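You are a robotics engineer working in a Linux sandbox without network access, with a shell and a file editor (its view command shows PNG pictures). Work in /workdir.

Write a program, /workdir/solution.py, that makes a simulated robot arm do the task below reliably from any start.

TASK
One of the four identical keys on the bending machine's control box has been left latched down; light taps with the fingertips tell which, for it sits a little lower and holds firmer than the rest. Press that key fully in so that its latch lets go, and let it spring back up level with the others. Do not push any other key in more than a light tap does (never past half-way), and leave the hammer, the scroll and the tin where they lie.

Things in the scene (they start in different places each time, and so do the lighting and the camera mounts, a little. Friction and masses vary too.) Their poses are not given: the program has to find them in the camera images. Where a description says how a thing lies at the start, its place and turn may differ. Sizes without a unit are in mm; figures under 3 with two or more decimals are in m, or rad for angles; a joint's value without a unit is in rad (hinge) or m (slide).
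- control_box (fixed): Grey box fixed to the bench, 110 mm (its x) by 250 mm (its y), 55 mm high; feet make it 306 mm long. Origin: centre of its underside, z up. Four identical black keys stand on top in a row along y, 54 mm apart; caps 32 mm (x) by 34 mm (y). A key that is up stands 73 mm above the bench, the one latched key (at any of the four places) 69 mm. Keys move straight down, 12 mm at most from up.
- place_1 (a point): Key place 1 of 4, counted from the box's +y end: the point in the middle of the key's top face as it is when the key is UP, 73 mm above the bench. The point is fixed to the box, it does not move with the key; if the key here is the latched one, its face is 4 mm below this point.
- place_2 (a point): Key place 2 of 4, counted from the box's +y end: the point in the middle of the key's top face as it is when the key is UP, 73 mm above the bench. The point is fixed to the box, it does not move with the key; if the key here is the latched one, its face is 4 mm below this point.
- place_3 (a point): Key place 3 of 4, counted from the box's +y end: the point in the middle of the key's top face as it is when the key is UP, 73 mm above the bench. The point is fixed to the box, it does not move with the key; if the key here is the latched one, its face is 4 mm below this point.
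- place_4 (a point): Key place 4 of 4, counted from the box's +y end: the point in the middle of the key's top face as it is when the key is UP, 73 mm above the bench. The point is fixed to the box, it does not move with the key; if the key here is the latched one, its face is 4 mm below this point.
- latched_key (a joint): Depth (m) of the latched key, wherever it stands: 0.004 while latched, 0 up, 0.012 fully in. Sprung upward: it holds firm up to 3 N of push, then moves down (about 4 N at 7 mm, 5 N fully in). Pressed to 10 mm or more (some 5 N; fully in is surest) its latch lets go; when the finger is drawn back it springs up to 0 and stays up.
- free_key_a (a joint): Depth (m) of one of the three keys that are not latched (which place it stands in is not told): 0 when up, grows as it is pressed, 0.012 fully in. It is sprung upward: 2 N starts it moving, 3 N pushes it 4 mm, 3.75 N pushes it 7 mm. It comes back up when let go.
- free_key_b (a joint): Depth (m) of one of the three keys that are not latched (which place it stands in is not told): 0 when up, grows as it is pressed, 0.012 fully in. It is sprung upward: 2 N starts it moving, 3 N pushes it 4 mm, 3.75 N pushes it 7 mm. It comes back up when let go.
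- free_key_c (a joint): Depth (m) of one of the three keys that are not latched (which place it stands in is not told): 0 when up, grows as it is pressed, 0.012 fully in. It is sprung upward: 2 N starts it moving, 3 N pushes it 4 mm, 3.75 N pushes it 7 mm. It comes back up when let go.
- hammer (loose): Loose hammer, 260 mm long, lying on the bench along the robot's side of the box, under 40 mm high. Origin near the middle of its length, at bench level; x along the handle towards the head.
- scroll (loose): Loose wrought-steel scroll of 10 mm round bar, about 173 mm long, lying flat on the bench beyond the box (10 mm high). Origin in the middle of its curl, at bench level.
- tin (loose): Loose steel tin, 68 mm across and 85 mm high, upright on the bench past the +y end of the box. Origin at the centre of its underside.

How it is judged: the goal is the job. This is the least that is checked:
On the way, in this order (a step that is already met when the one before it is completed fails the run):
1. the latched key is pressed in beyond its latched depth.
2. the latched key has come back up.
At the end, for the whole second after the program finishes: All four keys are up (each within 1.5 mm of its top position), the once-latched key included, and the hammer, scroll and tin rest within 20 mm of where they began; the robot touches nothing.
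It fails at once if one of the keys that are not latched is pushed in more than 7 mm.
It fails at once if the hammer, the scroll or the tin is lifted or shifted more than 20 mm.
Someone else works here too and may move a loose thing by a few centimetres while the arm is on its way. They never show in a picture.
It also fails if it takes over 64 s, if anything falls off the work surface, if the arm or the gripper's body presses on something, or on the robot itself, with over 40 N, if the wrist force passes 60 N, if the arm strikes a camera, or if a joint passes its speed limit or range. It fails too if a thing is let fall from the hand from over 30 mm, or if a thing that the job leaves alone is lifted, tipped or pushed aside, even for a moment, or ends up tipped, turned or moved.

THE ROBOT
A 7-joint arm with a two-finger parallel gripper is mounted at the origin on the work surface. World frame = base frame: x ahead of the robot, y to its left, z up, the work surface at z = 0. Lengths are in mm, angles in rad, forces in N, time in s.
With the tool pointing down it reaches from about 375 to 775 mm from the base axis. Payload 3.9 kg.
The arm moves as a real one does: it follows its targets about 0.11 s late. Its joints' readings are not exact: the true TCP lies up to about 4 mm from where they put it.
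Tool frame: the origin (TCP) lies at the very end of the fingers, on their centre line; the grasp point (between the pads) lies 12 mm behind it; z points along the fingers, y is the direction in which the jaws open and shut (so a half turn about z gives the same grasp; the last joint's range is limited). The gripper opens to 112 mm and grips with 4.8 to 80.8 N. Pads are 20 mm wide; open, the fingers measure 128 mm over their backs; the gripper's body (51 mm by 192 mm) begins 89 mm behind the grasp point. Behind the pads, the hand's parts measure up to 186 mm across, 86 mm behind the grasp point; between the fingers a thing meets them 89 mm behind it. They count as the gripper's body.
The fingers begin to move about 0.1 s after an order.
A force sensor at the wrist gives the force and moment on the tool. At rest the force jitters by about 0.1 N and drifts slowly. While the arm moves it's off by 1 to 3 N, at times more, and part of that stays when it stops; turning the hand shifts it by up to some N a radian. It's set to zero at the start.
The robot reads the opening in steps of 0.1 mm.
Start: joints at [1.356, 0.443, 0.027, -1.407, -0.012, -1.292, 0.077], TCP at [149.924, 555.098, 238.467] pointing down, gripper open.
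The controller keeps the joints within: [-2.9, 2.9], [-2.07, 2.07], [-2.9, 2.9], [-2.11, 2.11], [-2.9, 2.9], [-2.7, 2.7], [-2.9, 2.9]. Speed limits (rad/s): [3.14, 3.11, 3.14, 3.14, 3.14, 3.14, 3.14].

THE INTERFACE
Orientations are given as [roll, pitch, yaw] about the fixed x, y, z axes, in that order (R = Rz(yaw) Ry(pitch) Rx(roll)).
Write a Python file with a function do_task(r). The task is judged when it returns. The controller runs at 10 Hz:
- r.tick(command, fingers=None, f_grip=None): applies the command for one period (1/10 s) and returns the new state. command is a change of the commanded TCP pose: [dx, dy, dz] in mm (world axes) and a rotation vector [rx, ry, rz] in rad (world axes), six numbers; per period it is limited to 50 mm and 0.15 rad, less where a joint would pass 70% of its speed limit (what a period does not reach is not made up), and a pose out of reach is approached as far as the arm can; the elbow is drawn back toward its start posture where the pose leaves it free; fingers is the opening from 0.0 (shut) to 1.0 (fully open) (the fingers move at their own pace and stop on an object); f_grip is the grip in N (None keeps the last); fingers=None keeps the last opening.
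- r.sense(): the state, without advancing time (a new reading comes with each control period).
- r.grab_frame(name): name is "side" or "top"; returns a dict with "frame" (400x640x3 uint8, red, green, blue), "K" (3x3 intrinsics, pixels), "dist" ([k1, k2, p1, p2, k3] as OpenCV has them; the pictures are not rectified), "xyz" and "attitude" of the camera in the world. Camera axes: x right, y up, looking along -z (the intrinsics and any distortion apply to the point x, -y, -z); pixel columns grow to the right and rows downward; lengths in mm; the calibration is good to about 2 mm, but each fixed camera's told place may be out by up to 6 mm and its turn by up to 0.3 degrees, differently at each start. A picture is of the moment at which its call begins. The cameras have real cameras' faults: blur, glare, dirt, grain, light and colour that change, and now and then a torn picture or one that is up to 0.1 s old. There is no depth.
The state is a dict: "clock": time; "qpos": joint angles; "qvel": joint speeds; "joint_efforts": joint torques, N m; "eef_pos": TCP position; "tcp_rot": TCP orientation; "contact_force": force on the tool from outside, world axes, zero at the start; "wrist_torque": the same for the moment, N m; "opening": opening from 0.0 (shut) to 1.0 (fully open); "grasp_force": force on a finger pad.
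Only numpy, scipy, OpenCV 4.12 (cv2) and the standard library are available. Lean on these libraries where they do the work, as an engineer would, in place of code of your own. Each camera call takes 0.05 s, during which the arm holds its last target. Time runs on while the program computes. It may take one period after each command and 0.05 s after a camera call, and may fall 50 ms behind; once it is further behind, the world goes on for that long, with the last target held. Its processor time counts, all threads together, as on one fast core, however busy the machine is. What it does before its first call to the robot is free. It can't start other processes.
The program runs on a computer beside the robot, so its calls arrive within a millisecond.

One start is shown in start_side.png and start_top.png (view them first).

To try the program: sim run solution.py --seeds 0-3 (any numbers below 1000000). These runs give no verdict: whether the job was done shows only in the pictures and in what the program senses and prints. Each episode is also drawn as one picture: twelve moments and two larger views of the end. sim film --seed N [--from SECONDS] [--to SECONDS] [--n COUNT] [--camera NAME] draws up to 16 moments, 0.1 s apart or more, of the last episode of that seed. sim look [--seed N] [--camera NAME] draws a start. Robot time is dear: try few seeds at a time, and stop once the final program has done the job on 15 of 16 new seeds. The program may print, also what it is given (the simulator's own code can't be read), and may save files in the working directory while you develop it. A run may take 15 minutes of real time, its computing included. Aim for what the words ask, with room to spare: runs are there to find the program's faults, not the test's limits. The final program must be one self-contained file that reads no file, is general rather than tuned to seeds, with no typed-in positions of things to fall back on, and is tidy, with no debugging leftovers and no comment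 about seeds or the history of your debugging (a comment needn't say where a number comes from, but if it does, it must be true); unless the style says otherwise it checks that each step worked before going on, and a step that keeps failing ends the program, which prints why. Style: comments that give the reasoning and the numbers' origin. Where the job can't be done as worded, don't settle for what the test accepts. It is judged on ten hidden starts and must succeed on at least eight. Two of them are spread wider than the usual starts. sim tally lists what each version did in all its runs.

View /workdir/start_side.png

View /workdir/start_top.png

```bash
cd /workdir; ls -la; sim --help; nproc; python3 -c "import cv2,scipy;print(cv2.__version__,scipy.__version__)"
```

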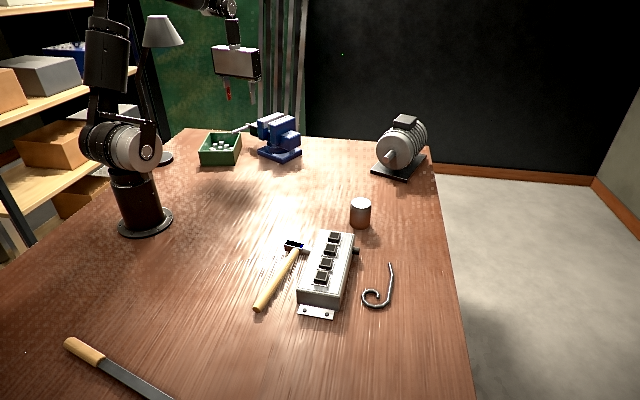

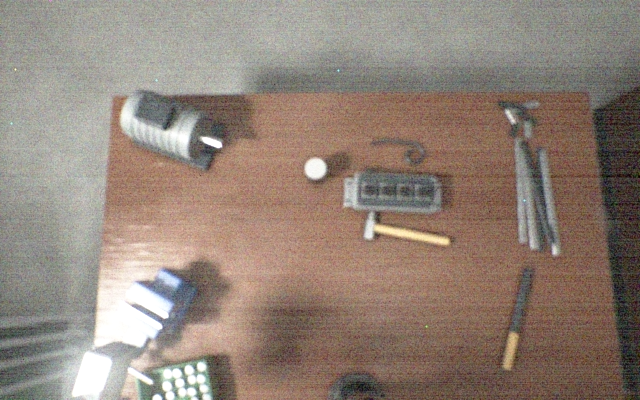

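```text
total 888
drwxr-xr-x  3 agent agent   4096 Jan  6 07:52 .
drwxr-xr-x 23 root  root    4096 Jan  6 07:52 ..
drwxr-xr-x  2 agent agent   4096 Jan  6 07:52 pics
-rw-r--r--  1 agent agent 378054 Jan  1  1970 start_side.png
-rw-r--r--  1 agent agent 514931 Jan  1  1970 start_top.png
usage: sim [-h] {run,look,film,tally} ...

positional arguments:
  {run,look,film,tally}

options:
  -h, --help            show this help message and exit
4
4.12.0 1.16.1
```

```bash
cd /workdir; sim run --help; sim look --help; sim film --help; mkdir -p data; cat > grab.py <<'E'
import numpy as np, pickle, time, os
def do_task(r):
    out={'side':[],'top':[]}
    for i in range(6):
        for n in out: out[n].append(r.grab_frame(n))
    print(r.sense())
    for n in out: print({k:v for k,v in out[n][0].items() if k!='frame'})
    pickle.dump(out,open('/workdir/data/g%d.pkl'%len(os.listdir('/workdir/data')),'wb'))
E
sim run grab.py --seeds 0-0; ls data pics
```

```text
usage: sim run [-h] [--seeds SEEDS] [--film] program

positional arguments:
  program

options:
  -h, --help     show this help message and exit
  --seeds SEEDS
  --film
usage: sim look [-h] [--seed SEED] [--camera CAMERA]

options:
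  -h, --help       show this help message and exit
  --seed SEED
  --camera CAMERA
usage: sim film [-h] [--seed SEED] [--from START] [--to STOP] [--n N]
                [--camera CAMERA]

options:
  -h, --help       show this help message and exit
  --seed SEED
  --from START
  --to STOP
  --n N
  --camera CAMERA
seed 0: ran (1.9 s)
  peaks (forces smoothed over 0.04 s; joint_speed as a share of its limit): {'wrist_N': 0.02, 'joint_speed': 0.0}
  printed:
    {'clock': 0.6, 'qpos': array([ 1.3559118 ,  0.44354287,  0.02750332, -1.40806016, -0.0120752 ,
           -1.29161041,  0.07701877]), 'qvel': array([ 5.09085979e-04, -2.64209110e-04, -1.84119007e-04, -6.54684752e-04,
           -3.26476637e-05,  1.12945171e-03,  6.20082970e-04]), 'joint_efforts': array([-9.41676263e-03, -3.28090015e+01, -1.49817989e+00,  1.30396048e+01,
           -7.22642313e-01, -7.05408291e-04, -1.46318798e-02]), 'eef_pos': array([149.74891558, 554.75882729, 237.80552788]), 'tcp_rot': array([-3.14150629e+00,  1.46510011e-03,  1.30708103e+00]), 'contact_force': array([-0.01905581, -0.06701072,  0.02643259]), 'wrist_torque': array([-0.01023021,  0.00389059, -0.00454657]), 'grasp_force': 0.0, 'opening': 1.0005173951828725}
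    {'K': array([[359.5       ,   0.        , 327.53888889],
           [  0.        , 359.11111111, 200.        ],
           [  0.        ,   0.        ,   1.        ]]), 'dist': array([-5.457e-02,  6.415e-02,  2.800e-04, -1.000e-05, -2.073e-02]), 'xyz': array([ 741.48559618, -853.40906804,  693.65951763]), 'attitude': array([ 0.99347452, -0.00842748,  0.1732527 ])}
    {'K': array([[392.82,   0.  , 321.86],
           [  0.  , 392.22, 203.25],
           [  0.  ,   0.  ,   1.  ]]), 'dist': array([-0.05363,  0.0599 ,  0.00045,  0.00134, -0.0205 ]), 'xyz': array([ 423.33878911,   87.47882101, 1202.69332335]), 'attitude': array([ 0.13862636, -0.00187613, -1.57812154])}
1 run
data:
g0.pkl

pics:
```

```bash
cd /workdir; sim run grab.py --seeds 1-11 | grep -E "seed|xyz"; ls data pics; cat > v.py <<'E'
import pickle,cv2,numpy as np
for n in ['side','top']:
    ims=[]
    for i in range(12):
        d=pickle.load(open(f'data/g{i}.pkl','rb'))
        ims.append(d[n][0]['frame'][:,:,::-1])
    cv2.imwrite(f'pics/all_{n}.png',np.vstack([np.hstack(ims[j*3:j*3+3]) for j in range(4)]))
E
python3 v.py
```

```text
seed 1: ran (1.9 s)
           [  0.        ,   0.        ,   1.        ]]), 'dist': array([-5.457e-02,  6.415e-02,  2.800e-04, -1.000e-05, -2.073e-02]), 'xyz': array([ 741.05229283, -839.08016101,  708.07786461]), 'attitude': array([0.97967536, 0.02350435, 0.15351566])}
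           [  0.  ,   0.  ,   1.  ]]), 'dist': array([-0.05363,  0.0599 ,  0.00045,  0.00134, -0.0205 ]), 'xyz': array([ 405.83276673,   98.05136927, 1223.75272159]), 'attitude': array([ 0.14754193,  0.0037175 , -1.59077777])}
seed 2: ran (1.9 s)
           [  0.        ,   0.        ,   1.        ]]), 'dist': array([-5.457e-02,  6.415e-02,  2.800e-04, -1.000e-05, -2.073e-02]), 'xyz': array([ 737.3257365 , -835.14891642,  729.83451251]), 'attitude': array([ 0.95194633, -0.0125766 ,  0.16583257])}
           [  0.  ,   0.  ,   1.  ]]), 'dist': array([-0.05363,  0.0599 ,  0.00045,  0.00134, -0.0205 ]), 'xyz': array([ 417.26216188,  115.00667618, 1229.06212285]), 'attitude': array([ 0.14264358, -0.02692806, -1.55630864])}
seed 3: ran (1.9 s)
           [  0.        ,   0.        ,   1.        ]]), 'dist': array([-5.457e-02,  6.415e-02,  2.800e-04, -1.000e-05, -2.073e-02]), 'xyz': array([ 721.03203309, -829.554721  ,  694.35506985]), 'attitude': array([ 0.98463956, -0.00795846,  0.16981123])}
           [  0.  ,   0.  ,   1.  ]]), 'dist': array([-0.05363,  0.0599 ,  0.00045,  0.00134, -0.0205 ]), 'xyz': array([ 430.29188051,   98.20842386, 1229.9724571 ]), 'attitude': array([ 0.1128008 ,  0.00755705, -1.54750397])}
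seed 4: ran (1.9 s)
           [  0.        ,   0.        ,   1.        ]]), 'dist': array([-5.457e-02,  6.415e-02,  2.800e-04, -1.000e-05, -2.073e-02]), 'xyz': array([ 756.68549344, -866.22328575,  722.62066618]), 'attitude': array([ 0.98570717, -0.00175741,  0.21254166])}
           [  0.  ,   0.  ,   1.  ]]), 'dist': array([-0.05363,  0.0599 ,  0.00045,  0.00134, -0.0205 ]), 'xyz': array([ 406.8888368 ,   84.94846598, 1227.14158457]), 'attitude': array([ 0.14995214,  0.01402637, -1.55887973])}
seed 5: ran (1.9 s)
           [  0.        ,   0.        ,   1.        ]]), 'dist': array([-5.457e-02,  6.415e-02,  2.800e-04, -1.000e-05, -2.073e-02]), 'xyz': array([ 724.0774191 , -842.39115674,  713.52294021]), 'attitude': array([0.9926889 , 0.02040939, 0.15004466])}
           [  0.  ,   0.  ,   1.  ]]), 'dist': array([-0.05363,  0.0599 ,  0.00045,  0.00134, -0.0205 ]), 'xyz': array([ 415.78605425,  109.89446778, 1214.81444302]), 'attitude': array([ 0.13438908, -0.01690166, -1.58692252])}
seed 6: ran (1.9 s)
           [  0.        ,   0.        ,   1.        ]]), 'dist': array([-5.457e-02,  6.415e-02,  2.800e-04, -1.000e-05, -2.073e-02]), 'xyz': array([ 741.6376063 , -852.84699034,  706.92102084]), 'attitude': array([ 0.99867198, -0.0267703 ,  0.20146966])}
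           [  0.  ,   0.  ,   1.  ]]), 'dist': array([-0.05363,  0.0599 ,  0.00045,  0.00134, -0.0205 ]), 'xyz': array([ 442.95267369,   83.89666306, 1217.22333268]), 'attitude': array([ 0.12238075, -0.00306446, -1.55812078])}
seed 7: ran (1.9 s)
           [  0.        ,   0.        ,   1.        ]]), 'dist': array([-5.457e-02,  6.415e-02,  2.800e-04, -1.000e-05, -2.073e-02]), 'xyz': array([ 723.04473107, -857.66846118,  714.09520129]), 'attitude': array([0.97872133, 0.02451977, 0.15255775])}
           [  0.  ,   0.  ,   1.  ]]), 'dist': array([-0.05363,  0.0599 ,  0.00045,  0.00134, -0.0205 ]), 'xyz': array([ 402.62905204,   88.62428893, 1207.76896695]), 'attitude': array([ 0.15159052,  0.01254016, -1.54115616])}
seed 8: ran (1.9 s)
           [  0.        ,   0.        ,   1.        ]]), 'dist': array([-5.457e-02,  6.415e-02,  2.800e-04, -1.000e-05, -2.073e-02]), 'xyz': array([ 756.08143781, -851.7567959 ,  732.26301539]), 'attitude': array([0.98010842, 0.00301671, 0.1818703 ])}
           [  0.  ,   0.  ,   1.  ]]), 'dist': array([-0.05363,  0.0599 ,  0.00045,  0.00134, -0.0205 ]), 'xyz': array([ 437.78564121,  106.51526911, 1219.62825419]), 'attitude': array([ 0.12124715, -0.0278702 , -1.54792109])}
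seed 9: ran (1.9 s)
           [  0.        ,   0.        ,   1.        ]]), 'dist': array([-5.457e-02,  6.415e-02,  2.800e-04, -1.000e-05, -2.073e-02]), 'xyz': array([ 754.59899572, -836.87813725,  716.32949674]), 'attitude': array([ 0.97803599, -0.01979673,  0.19250928])}
           [  0.  ,   0.  ,   1.  ]]), 'dist': array([-0.05363,  0.0599 ,  0.00045,  0.00134, -0.0205 ]), 'xyz': array([ 416.19869569,   97.35576026, 1228.44470449]), 'attitude': array([ 1.47689138e-01, -9.64400107e-04, -1.59775389e+00])}
seed 10: ran (1.9 s)
           [  0.        ,   0.        ,   1.        ]]), 'dist': array([-5.457e-02,  6.415e-02,  2.800e-04, -1.000e-05, -2.073e-02]), 'xyz': array([ 758.55085663, -834.5606843 ,  732.65953966]), 'attitude': array([ 0.97173996, -0.02274261,  0.20187559])}
           [  0.  ,   0.  ,   1.  ]]), 'dist': array([-0.05363,  0.0599 ,  0.00045,  0.00134, -0.0205 ]), 'xyz': array([ 442.63950201,   88.3338986 , 1234.03649415]), 'attitude': array([ 0.09872987, -0.00876295, -1.54652673])}
seed 11: ran (1.9 s)
           [  0.        ,   0.        ,   1.        ]]), 'dist': array([-5.457e-02,  6.415e-02,  2.800e-04, -1.000e-05, -2.073e-02]), 'xyz': array([ 748.2311355 , -855.49193761,  736.21238568]), 'attitude': array([0.97827796, 0.00243098, 0.19602564])}
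           [  0.  ,   0.  ,   1.  ]]), 'dist': array([-0.05363,  0.0599 ,  0.00045,  0.00134, -0.0205 ]), 'xyz': array([ 412.79437829,   89.90868832, 1234.30728813]), 'attitude': array([ 0.13920538,  0.01445992, -1.57677272])}
data:
g0.pkl
g1.pkl
g10.pkl
g11.pkl
g2.pkl
g3.pkl
g4.pkl
g5.pkl
g6.pkl
g7.pkl
g8.pkl
g9.pkl

pics:
```

View /workdir/pics/all_side.png

View /workdir/pics/all_top.png

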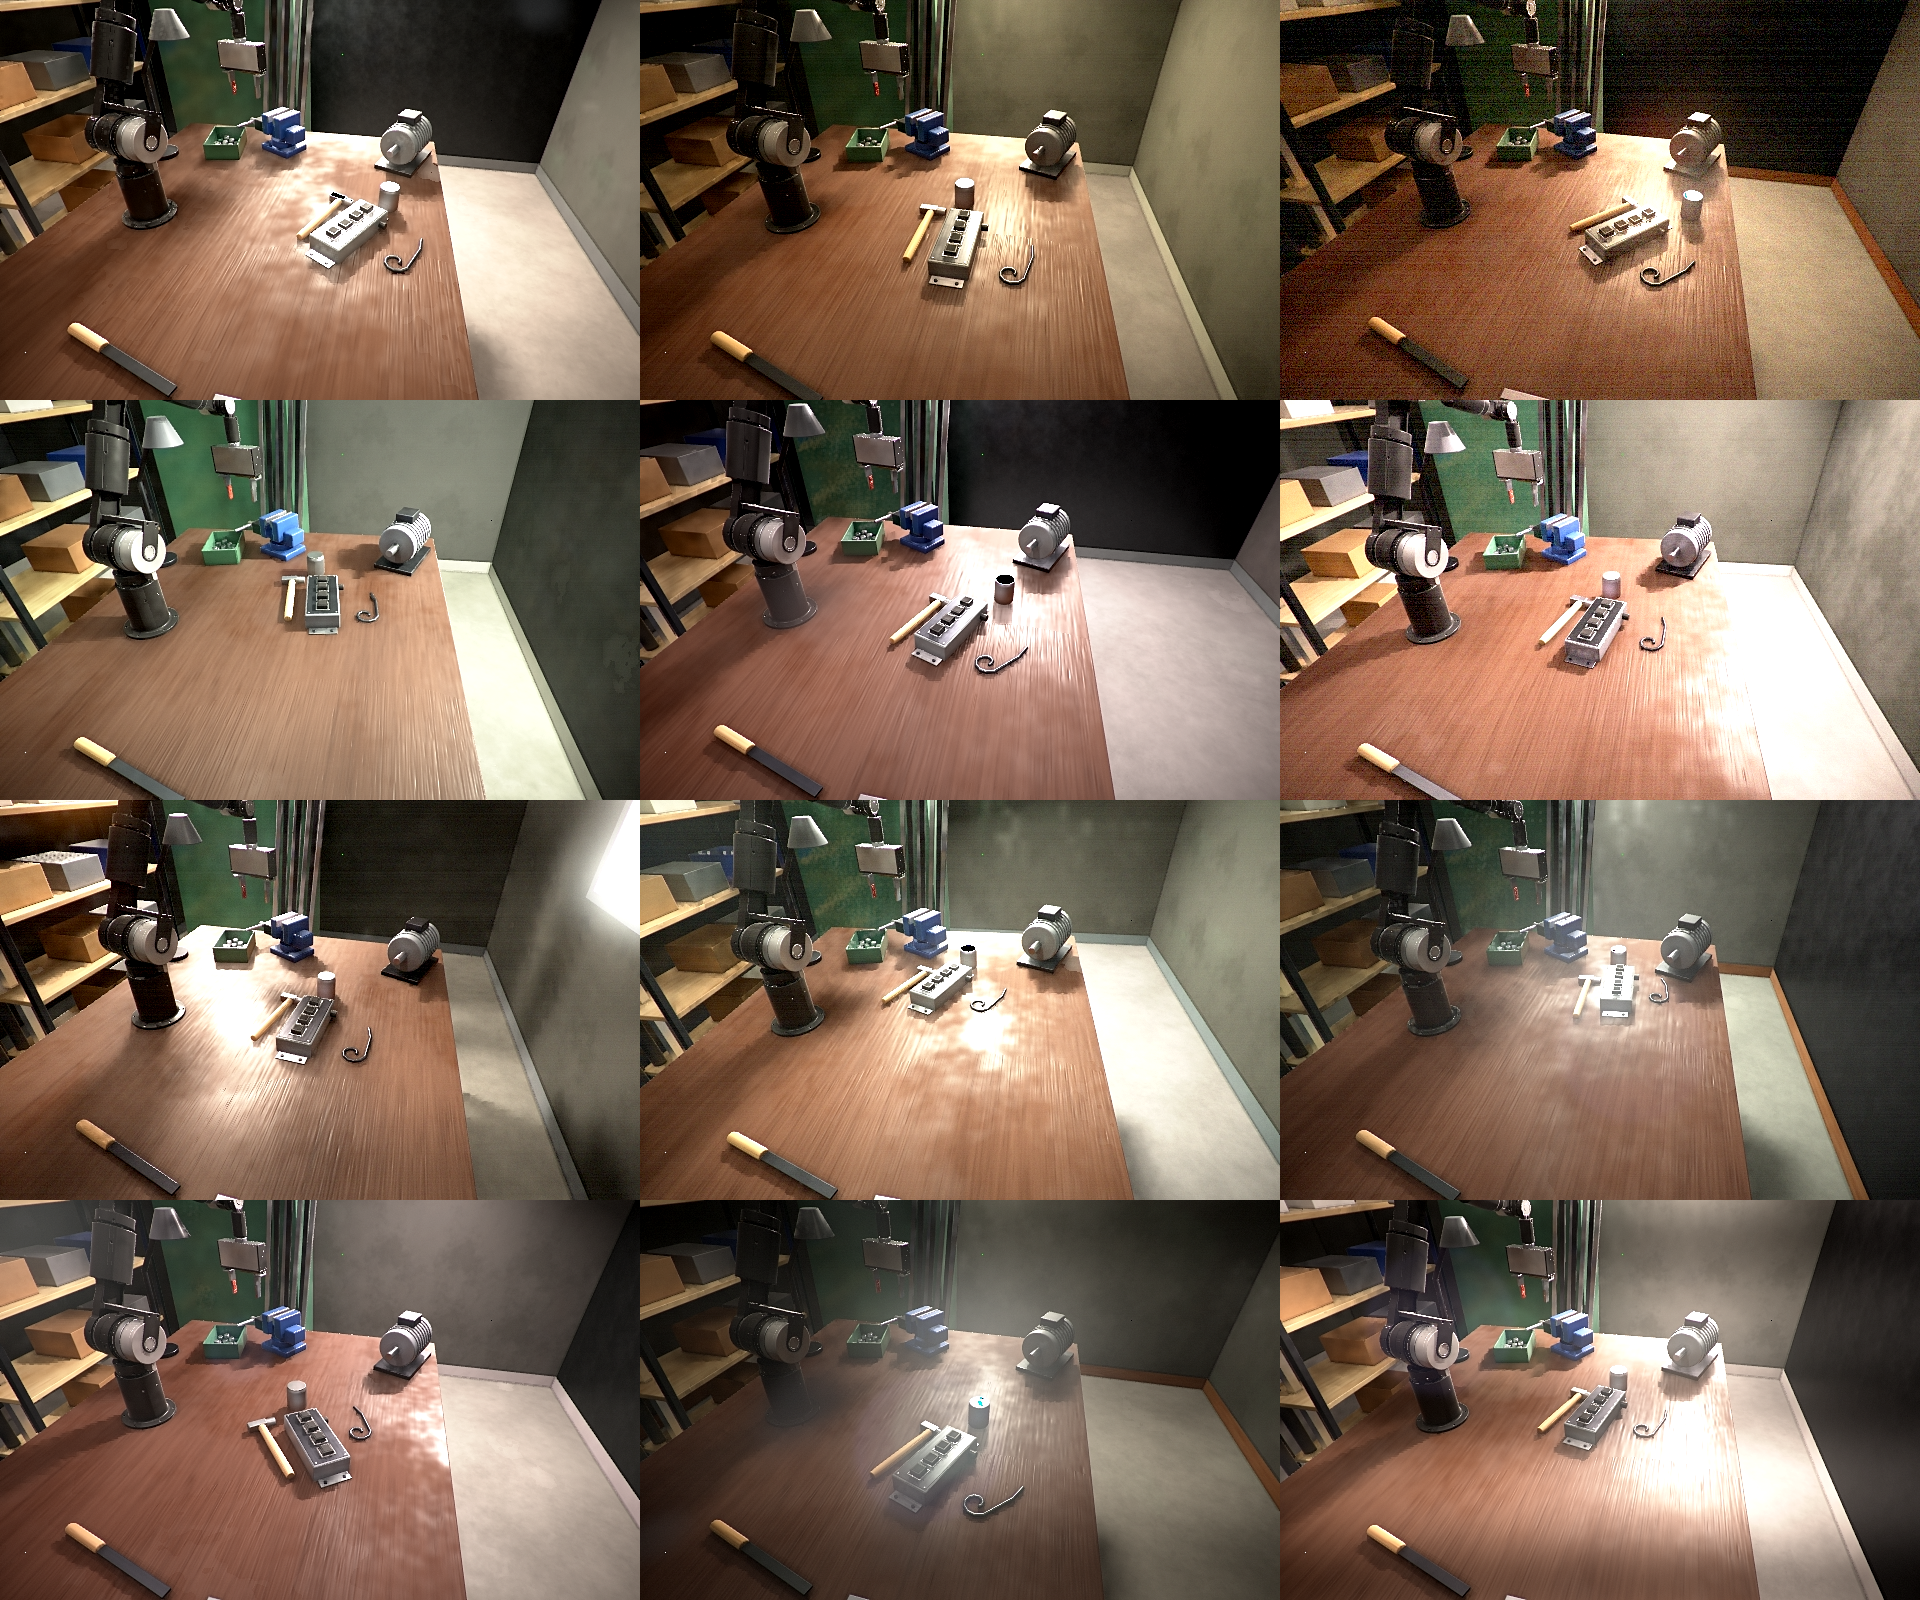

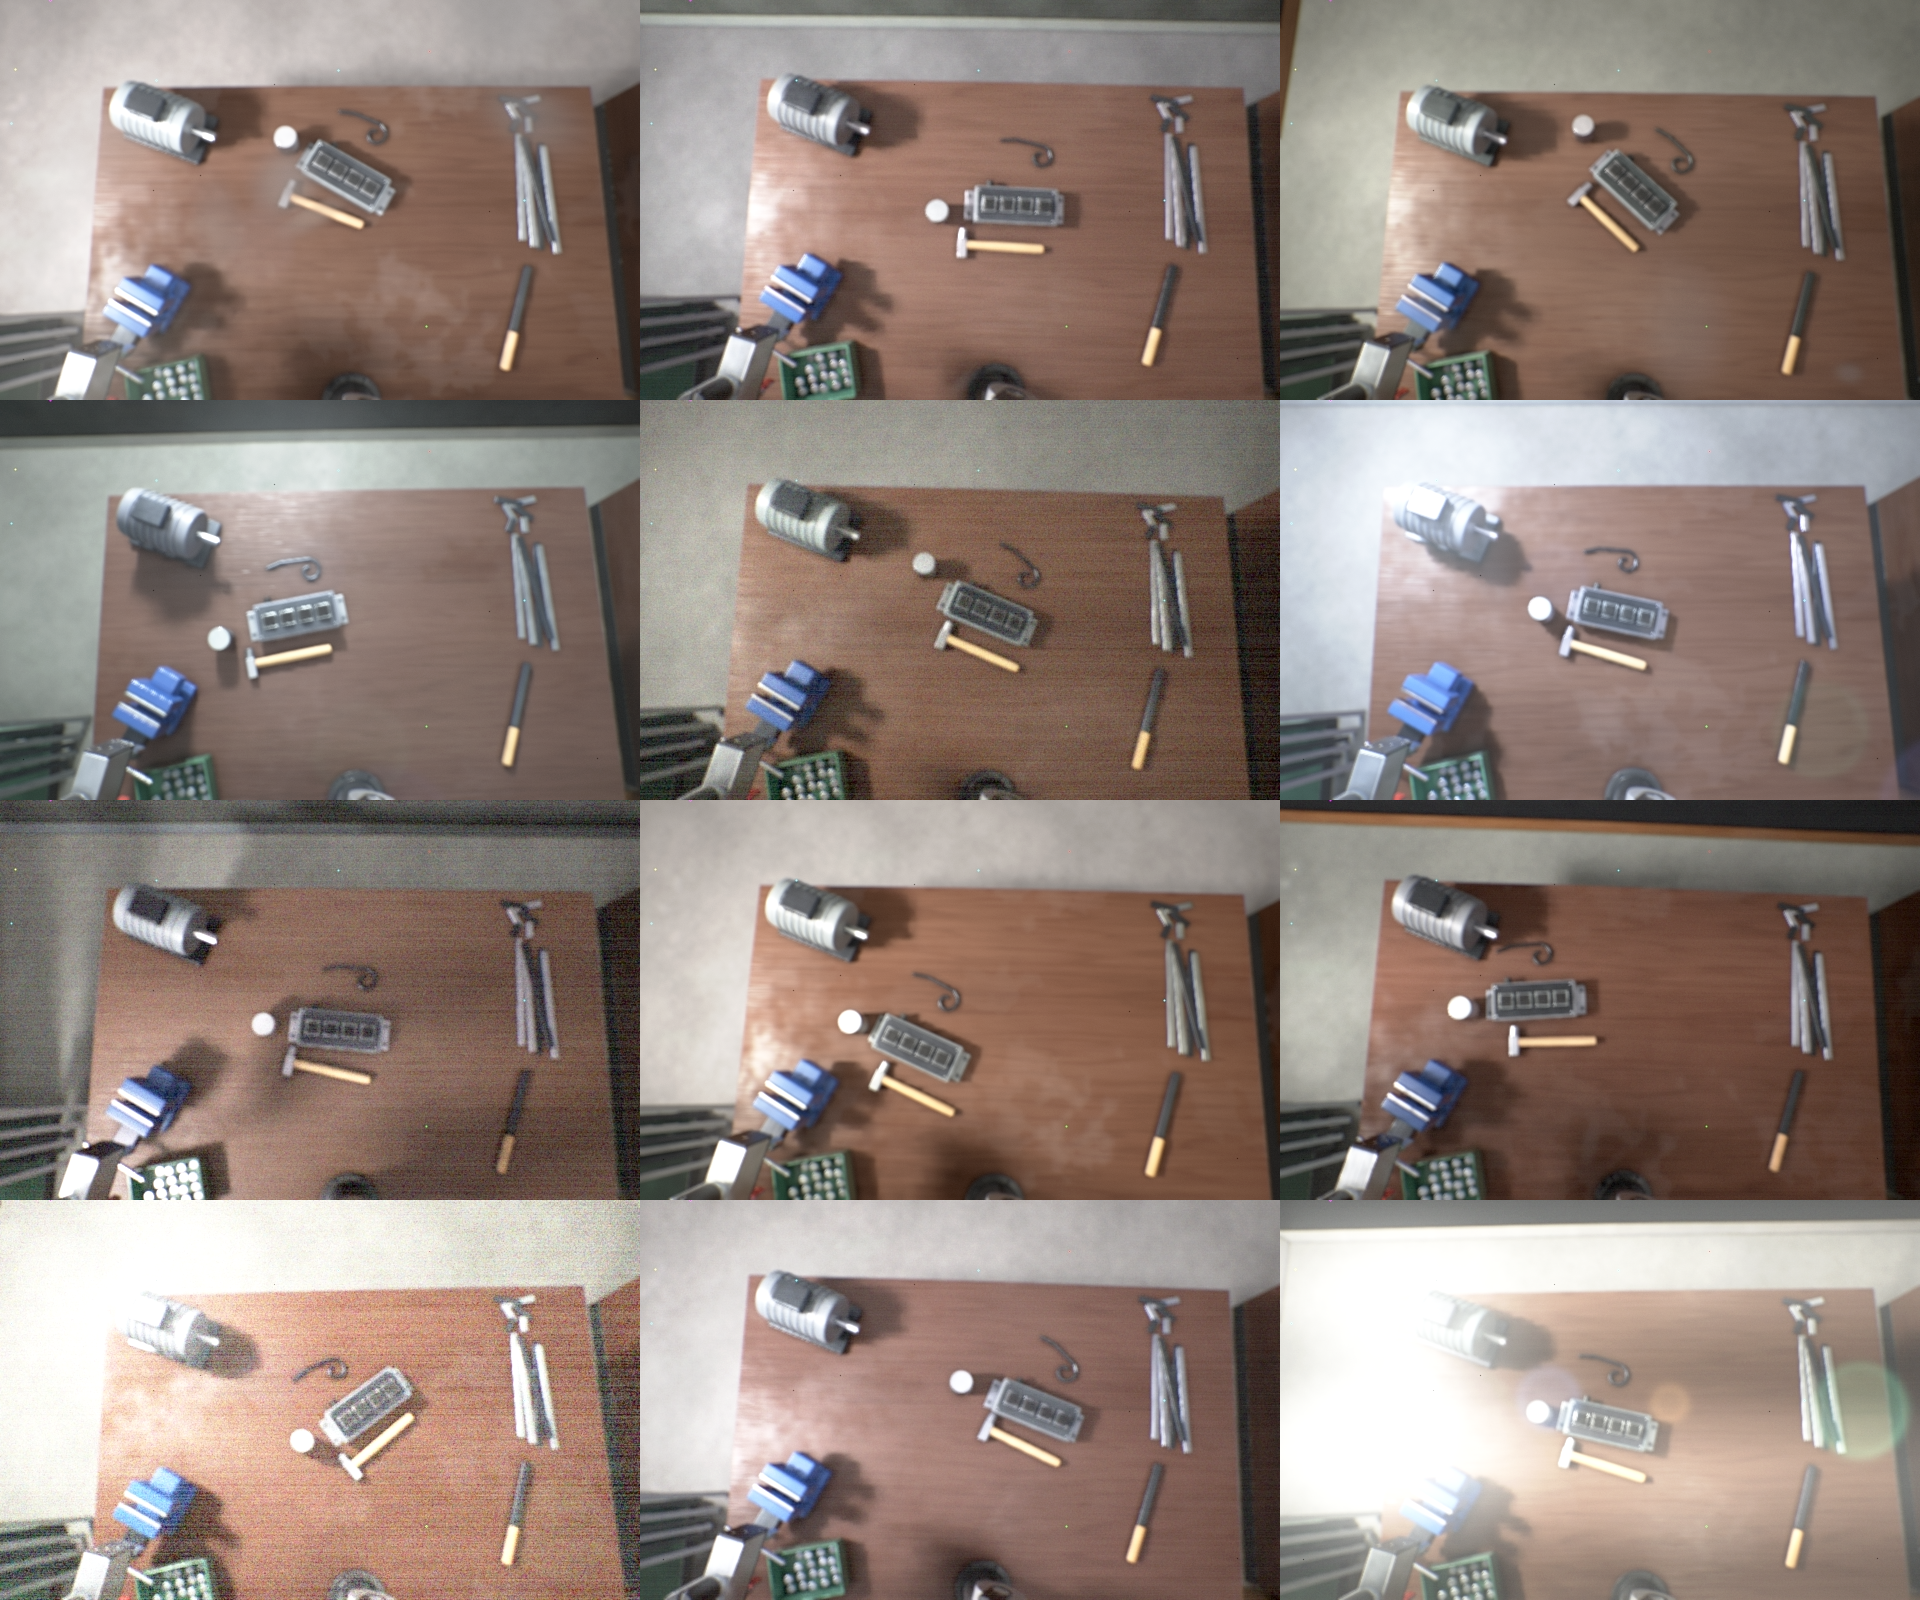

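```bash
cd /workdir; cat > vis.py <<'E'
import pickle,cv2,numpy as np
from scipy.spatial.transform import Rotation as Rot
def load(i):
    d=pickle.load(open(f'data/g{i}.pkl','rb')); o={}
    for n in d:
        c=dict(d[n][0]); c['img']=np.median(np.stack([f['frame'] for f in d[n]]),0).astype(np.float32); o[n]=c
    return o
def proj(c,P):
    R=Rot.from_euler('xyz',c['attitude']).as_matrix()
    p=(P-c['xyz'])@R*[1,-1,-1]
    x=p[...,0]/p[...,2];y=p[...,1]/p[...,2];k1,k2,p1,p2,k3=c['dist'];r=x*x+y*y
    s=1+r*(k1+r*(k2+r*k3));K=c['K']
    return np.stack([K[0,0]*(x*s+2*p1*x*y+p2*(r+2*x*x))+K[0,2],K[1,1]*(y*s+p1*(r+2*y*y)+2*p2*x*y)+K[1,2]],-1).astype(np.float32)
def rect(c,pose,z,hx=90,hy=180,s=0.5):
    u,v=np.meshgrid(np.arange(-hy,hy+.01,s),np.arange(-hx,hx+.01,s))
    bx,by=-v,-u; C,S=np.cos(pose[2]),np.sin(pose[2])
    P=np.stack([pose[0]+C*bx-S*by,pose[1]+S*bx+C*by,0*u+z],-1)
    return cv2.remap(c['img'],proj(c,P),None,cv2.INTER_CUBIC)
E
cat > v2.py <<'E'
from vis import *
from scipy.optimize import least_squares
ends={0:((322,160),(371,187)),1:((349,203),(404,206)),2:((335,174),(375,210)),3:((271,220),(323,210)),4:((324,200),(375,223)),5:((312,207),(365,218)),6:((313,227),(368,232)),7:((253,234),(302,257)),8:((226,200),(281,198)),9:((347,222),(390,190)),10:((374,198),(425,218)),11:((302,217),(355,227))}
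order=[0,1,2,3,4,5,6,7,8,9,10,11]
rows=[];poses={}
for i in order:
    o=load(i);c=o['top']
    p=[least_squares(lambda q:proj(c,np.array([q[0],q[1],70])).astype(float)-e,[500,100],diff_step=1e-2).x for e in ends[i]]
    d=p[0]-p[1];pose=[*(p[0]+p[1])/2,np.arctan2(d[1],d[0])-np.pi/2];poses[i]=pose;print(i,np.round(pose,2),np.linalg.norm(d))
    rows.append(np.hstack([rect(o['top'],pose,60,s=.75),rect(o['side'],pose,60,s=.75)]))
cv2.imwrite('pics/r.png',np.clip(np.hstack([np.vstack(rows[:6]),np.vstack(rows[6:])]),0,255)[:,:,::-1].astype(np.uint8))
pickle.dump(poses,open('poses.pkl','wb'))
ims=[]
for i in [1,3,4,9]:
    o=load(i);q=proj(o['side'],np.array([*poses[i][:2],40])).astype(int)
    ims.append(cv2.resize(o['side']['img'][q[1]-55:q[1]+55,q[0]-60:q[0]+60],None,fx=7,fy=7,interpolation=cv2.INTER_CUBIC))
cv2.imwrite('pics/z.png',np.clip(np.vstack([np.hstack(ims[:2]),np.hstack(ims[2:])]),0,255)[:,:,::-1].astype(np.uint8))
E
python3 v2.py
```

View /workdir/pics/r.png

View /workdir/pics/z.png

```text
0 [ 6.6964e+02  1.1350e+01 -5.2000e-01] 164.97824870523894
1 [ 5.6137e+02 -5.2260e+01 -3.0000e-02] 163.50979034209382
2 [616.99   5.04  -0.74] 161.2667984463936
3 [5.4369e+02 1.7310e+02 1.7000e-01] 156.6020733582083
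4 [ 5.6094e+02  3.6400e+00 -4.1000e-01] 166.45353502744064
5 [ 5.4217e+02  3.9710e+01 -2.2000e-01] 158.79137101659612
6 [ 5.0747e+02  2.6810e+01 -8.0000e-02] 161.20901131469887
7 [ 4.4886e+02  2.3307e+02 -4.0000e-01] 157.7968692378665
8 [5.8597e+02 2.7932e+02 6.0000e-02] 161.92411896721765
9 [576.75 -47.56   0.61] 161.89387292514107
10 [ 5.4976e+02 -1.5093e+02 -3.5000e-01] 163.12172603507466
11 [ 5.1955e+02  8.6590e+01 -1.9000e-01] 160.33790688382535
```

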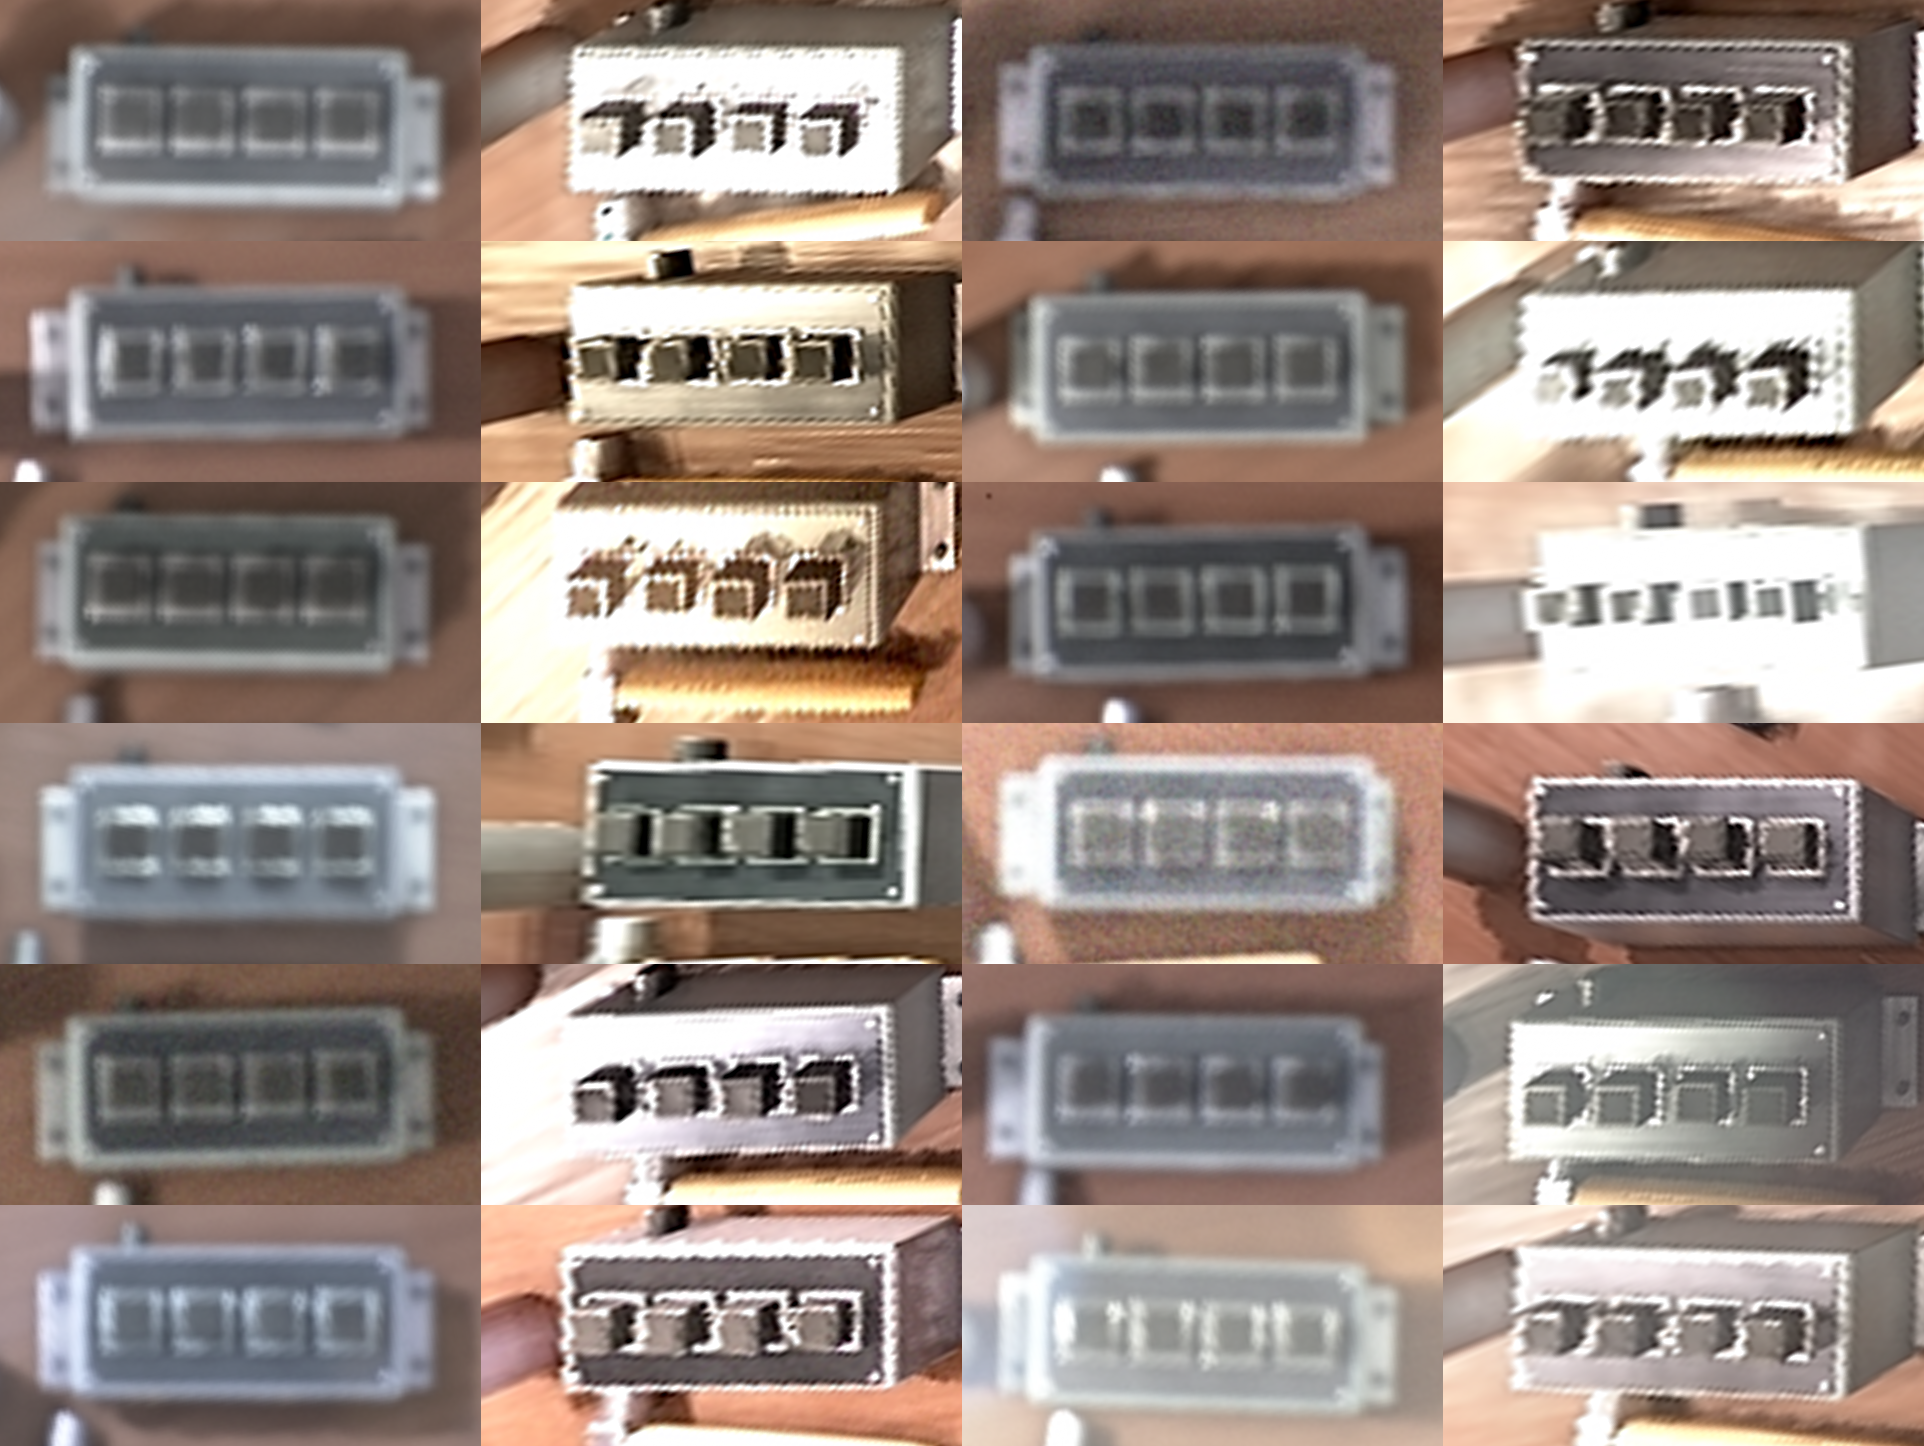

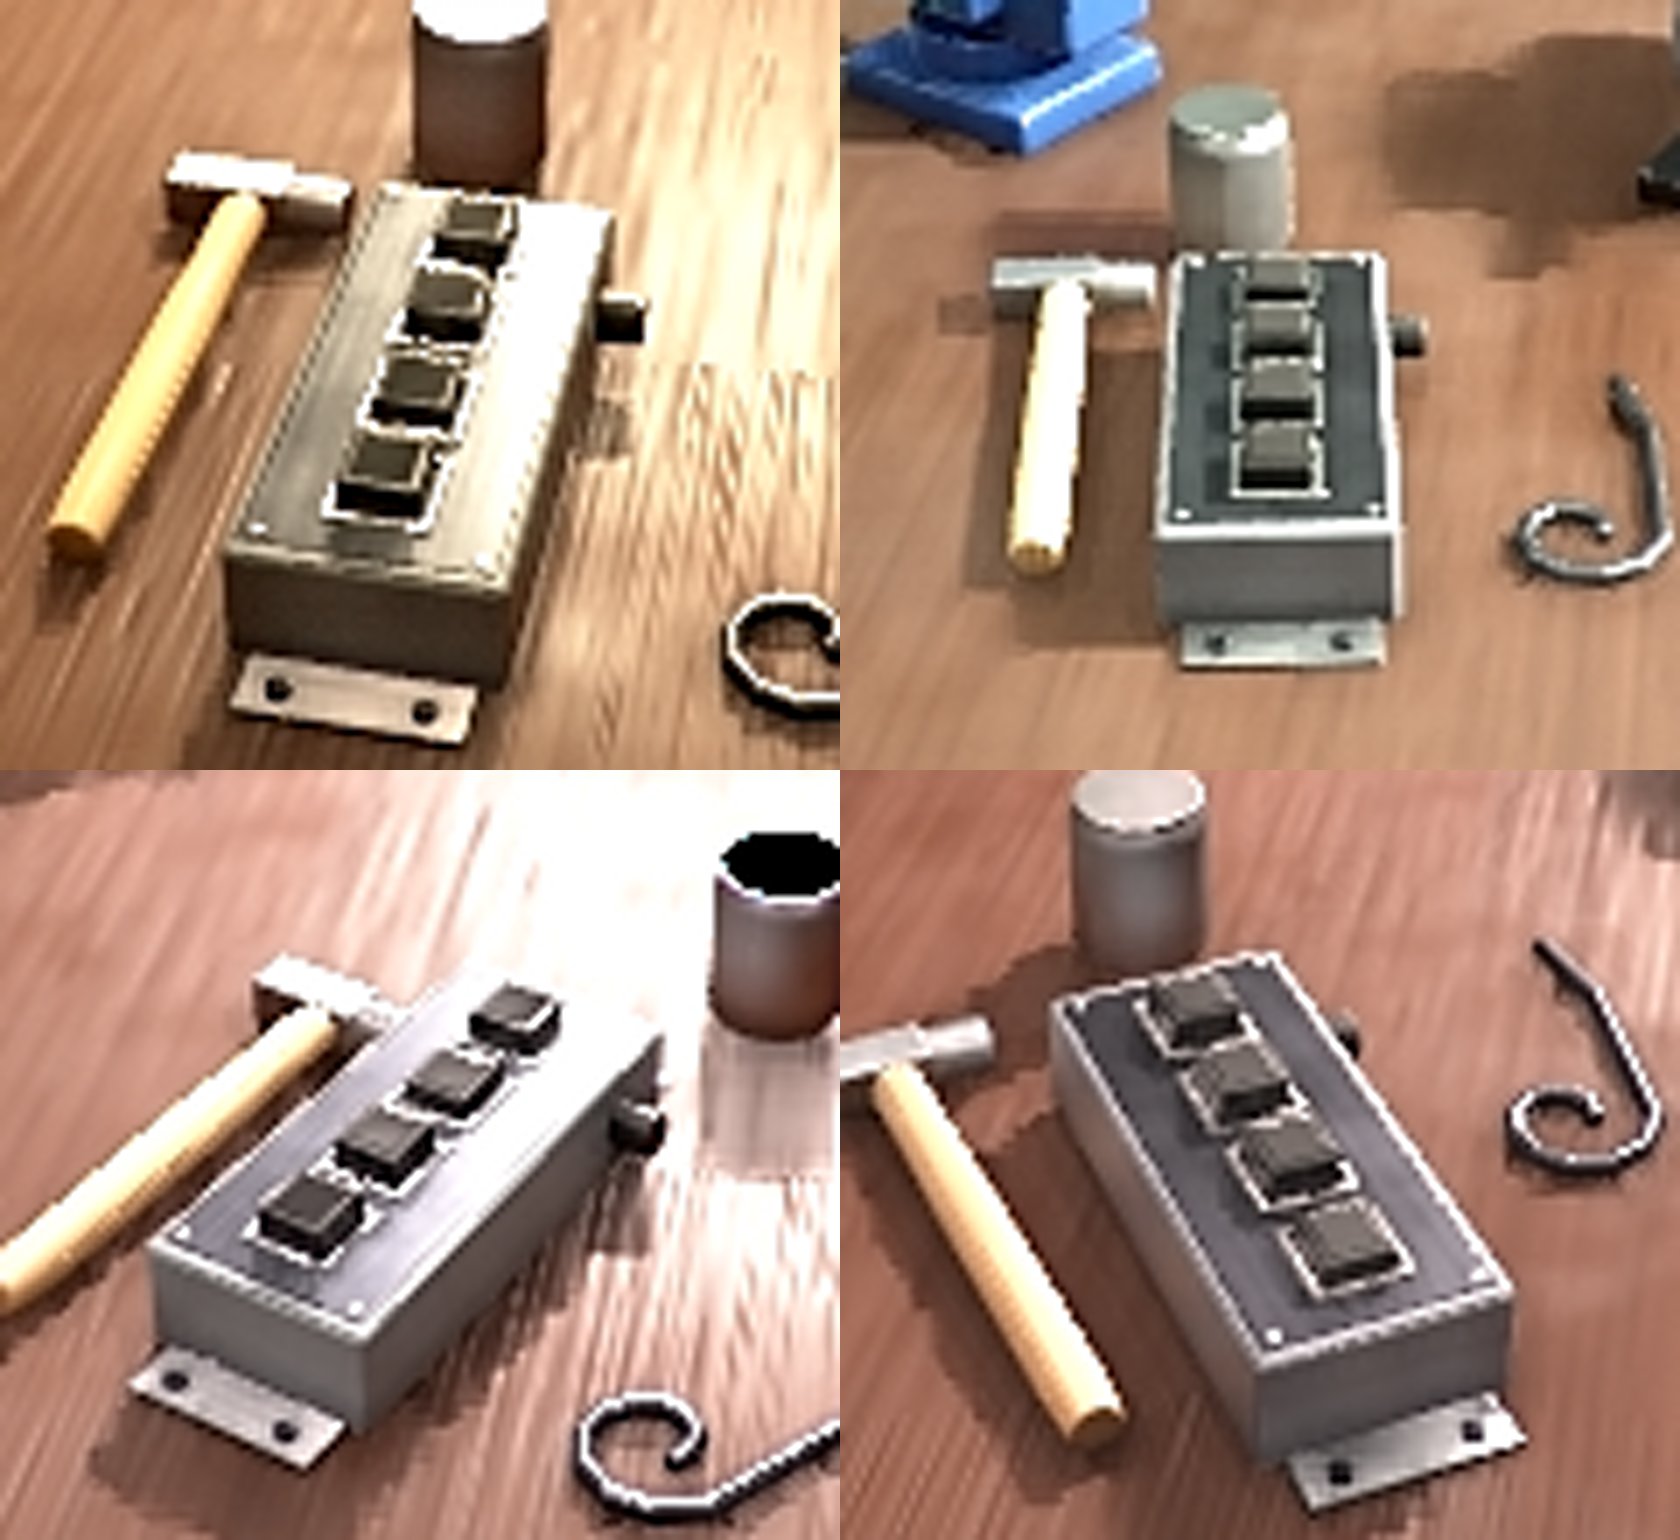

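```bash
cd /workdir; cat > percep.py <<'E'
import cv2
import numpy as np
from scipy.optimize import minimize
from scipy.spatial.transform import Rotation

# ---- The control box (mm), from the task description -----------------------
BOX_X, BOX_Y, BOX_Z = 110.0, 250.0, 55.0
FEET_Y = 306.0
CAP_X, CAP_Y = 32.0, 34.0
KEY_Y = 54.0 * np.array([1.5, 0.5, -0.5, -1.5])
KEY_UP_Z = 73.0
# ---- Its looks (mm), read off rectified camera pictures --------------------
RIM = 6.0
BEZEL_X, BEZEL_Y = 46.0, 48.0
FEET_X = 84.0
FACE_Z = 60.0

CELL = 3.0
SEARCH_X = np.arange(150.0, 1000.0, CELL)
SEARCH_Y = np.arange(-700.0, 700.0, CELL)
YAWS = np.radians(np.arange(-90.0, 90.0, 4.0))
PATCH = 56


def turn(yaw):
    c, s = np.cos(yaw), np.sin(yaw)
    return np.array([[c, -s], [s, c]])


def grid(xs, ys):
    return np.stack(np.meshgrid(xs, ys, indexing="ij"), axis=-1)


PATCH_XY = grid(*[CELL * np.arange(-PATCH, PATCH + 1)] * 2)


class View:
    def __init__(self, shots):
        self.image = np.median([s["frame"] for s in shots], axis=0).astype(np.float32)
        self.K, self.dist = np.array(shots[0]["K"]), np.array(shots[0]["dist"])
        self.xyz = np.array(shots[0]["xyz"])
        self.axes = Rotation.from_euler("xyz", shots[0]["attitude"]).as_matrix() * [1, -1, -1]

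    def pixels(self, xy, z):
        pts = np.concatenate([xy, np.broadcast_to(z, xy.shape[:-1])[..., None]], axis=-1)
        cam = (pts - self.xyz) @ self.axes
        x, y = cam[..., 0] / cam[..., 2], cam[..., 1] / cam[..., 2]
        k1, k2, p1, p2, k3 = self.dist
        r2 = x * x + y * y
        radial = 1 + r2 * (k1 + r2 * (k2 + r2 * k3))
        u = x * radial + 2 * p1 * x * y + p2 * (r2 + 2 * x * x)
        v = y * radial + 2 * p2 * x * y + p1 * (r2 + 2 * y * y)
        K = self.K
        return np.stack([K[0, 0] * u + K[0, 2], K[1, 1] * v + K[1, 2]], axis=-1).astype(np.float32)

    def rectify(self, image, xy, z):
        return cv2.remap(image, self.pixels(xy, z), None, cv2.INTER_LINEAR,
                         borderMode=cv2.BORDER_REPLICATE)


def blur(image, sigma):
    return cv2.GaussianBlur(image, (0, 0), sigma)


def inside(xy, size_x, size_y, y0=0.0):
    d = np.minimum(size_x / 2 - abs(xy[..., 0]), size_y / 2 - abs(xy[..., 1] - y0))
    return np.clip(d / CELL + 0.5, 0, 1).astype(np.float32)


def detail(image):
    d = blur(image, 0.7) - blur(image, 4.0)
    return d / np.sqrt(blur(d * d, 8.0) + 2.0 ** 2)


def face_pattern(xy):
    p = 0.6 * inside(xy, BOX_X, BOX_Y) - 0.5 * inside(xy, BOX_X - 2 * RIM, BOX_Y - 2 * RIM)
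    for y in KEY_Y:
        p += 0.4 * inside(xy, BEZEL_X, BEZEL_Y, y) - 0.55 * inside(xy, CAP_X, CAP_Y, y)
    p = blur(p, 1.3)
    return (p - blur(p, 4.0)) * inside(xy, BOX_X + 12, BOX_Y + 6)


class TopMatcher:
    def __init__(self, view):
        self.view = view
        self.image = view.image[..., 2] * 0.6 + view.image[..., 1] * 0.4
        self.local = grid(CELL * np.arange(-30, 31), CELL * np.arange(-54, 55))
        self.mask = inside(self.local, BOX_X + 12, BOX_Y + 6)
        self.pattern = face_pattern(self.local)

    def scores(self):
        plan = detail(self.view.rectify(self.image, grid(SEARCH_X, SEARCH_Y), FACE_Z))
        out = []
        for yaw in YAWS:
            xy = PATCH_XY @ turn(yaw)
            t = face_pattern(xy)
            t /= np.linalg.norm(t) * np.sqrt(self.mask.sum())
            out.append(cv2.filter2D(plan, -1, t))
        return np.array(out)

    def score(self, pose):
        xy = self.local @ turn(pose[2]).T + pose[:2]
        seen = detail(self.view.rectify(self.image, xy, FACE_Z)) * self.mask
        return float((seen * self.pattern).sum() / (np.linalg.norm(seen) * np.linalg.norm(self.pattern) + 1e-9))
E
cat > t1.py <<'E'
from percep import *
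import pickle,time
poses=pickle.load(open('poses.pkl','rb'))
acc=0;P={}
for i in range(12):
    d=pickle.load(open(f'data/g{i}.pkl','rb'));t=time.process_time()
    m=TopMatcher(View(d['top']));S=m.scores()
    k,a,b=np.unravel_index(S.argmax(),S.shape);p=np.array([SEARCH_X[a],SEARCH_Y[b],YAWS[k]])
    M=S.max(0);best=M.max();M[max(a-8,0):a+9,b-8:b+9]=0
    sc=np.array([1,1,.01])
    o=minimize(lambda q:-m.score(p+q*sc),np.zeros(3),method='Nelder-Mead',options=dict(initial_simplex=np.vstack([np.zeros(3),2*np.eye(3)]),xatol=.1,fatol=1e-3))
    q=p+o.x*sc;P[i]=q
    print(i,np.round(q-poses[i],2),round(best,2),round(M.max(),2),round(-o.fun,2),round(time.process_time()-t,2))
    acc=acc+m.view.rectify(m.view.image,grid(np.arange(-90,90,.25),np.arange(-180,180,.25))@turn(q[2]).T+q[:2],60.)/12
cv2.imwrite('pics/avg.png',cv2.normalize(acc,None,0,255,cv2.NORM_MINMAX)[:,:,::-1].astype(np.uint8))
pickle.dump(P,open('poses2.pkl','wb'))
E
python3 t1.py
```

View /workdir/pics/avg.png

```text
0 [-1.3   1.6  -0.01] 0.78 0.5 0.76 0.25
1 [ 0.47 -0.23  0.01] 0.77 0.48 0.77 0.22
2 [ 1.31e+01  8.10e-01 -1.00e-02] 0.75 0.49 0.74 0.21
3 [ 0.67  4.59 -0.  ] 0.69 0.44 0.74 0.21
4 [-1.17  2.06  0.02] 0.8 0.52 0.8 0.22
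5 [ 3.38 -0.43 -0.  ] 0.79 0.47 0.79 0.22
6 [-0.31  2.05 -0.  ] 0.79 0.47 0.83 0.23
7 [-3.87  4.35  0.01] 0.79 0.5 0.81 0.21
8 [0.49 2.37 0.02] 0.78 0.51 0.82 0.21
9 [ 9.78 -0.08 -0.  ] 0.76 0.5 0.77 0.22
10 [-3.14  5.1  -0.01] 0.67 0.49 0.72 0.22
11 [-5.22  4.07 -0.03] 0.72 0.46 0.77 0.2
```

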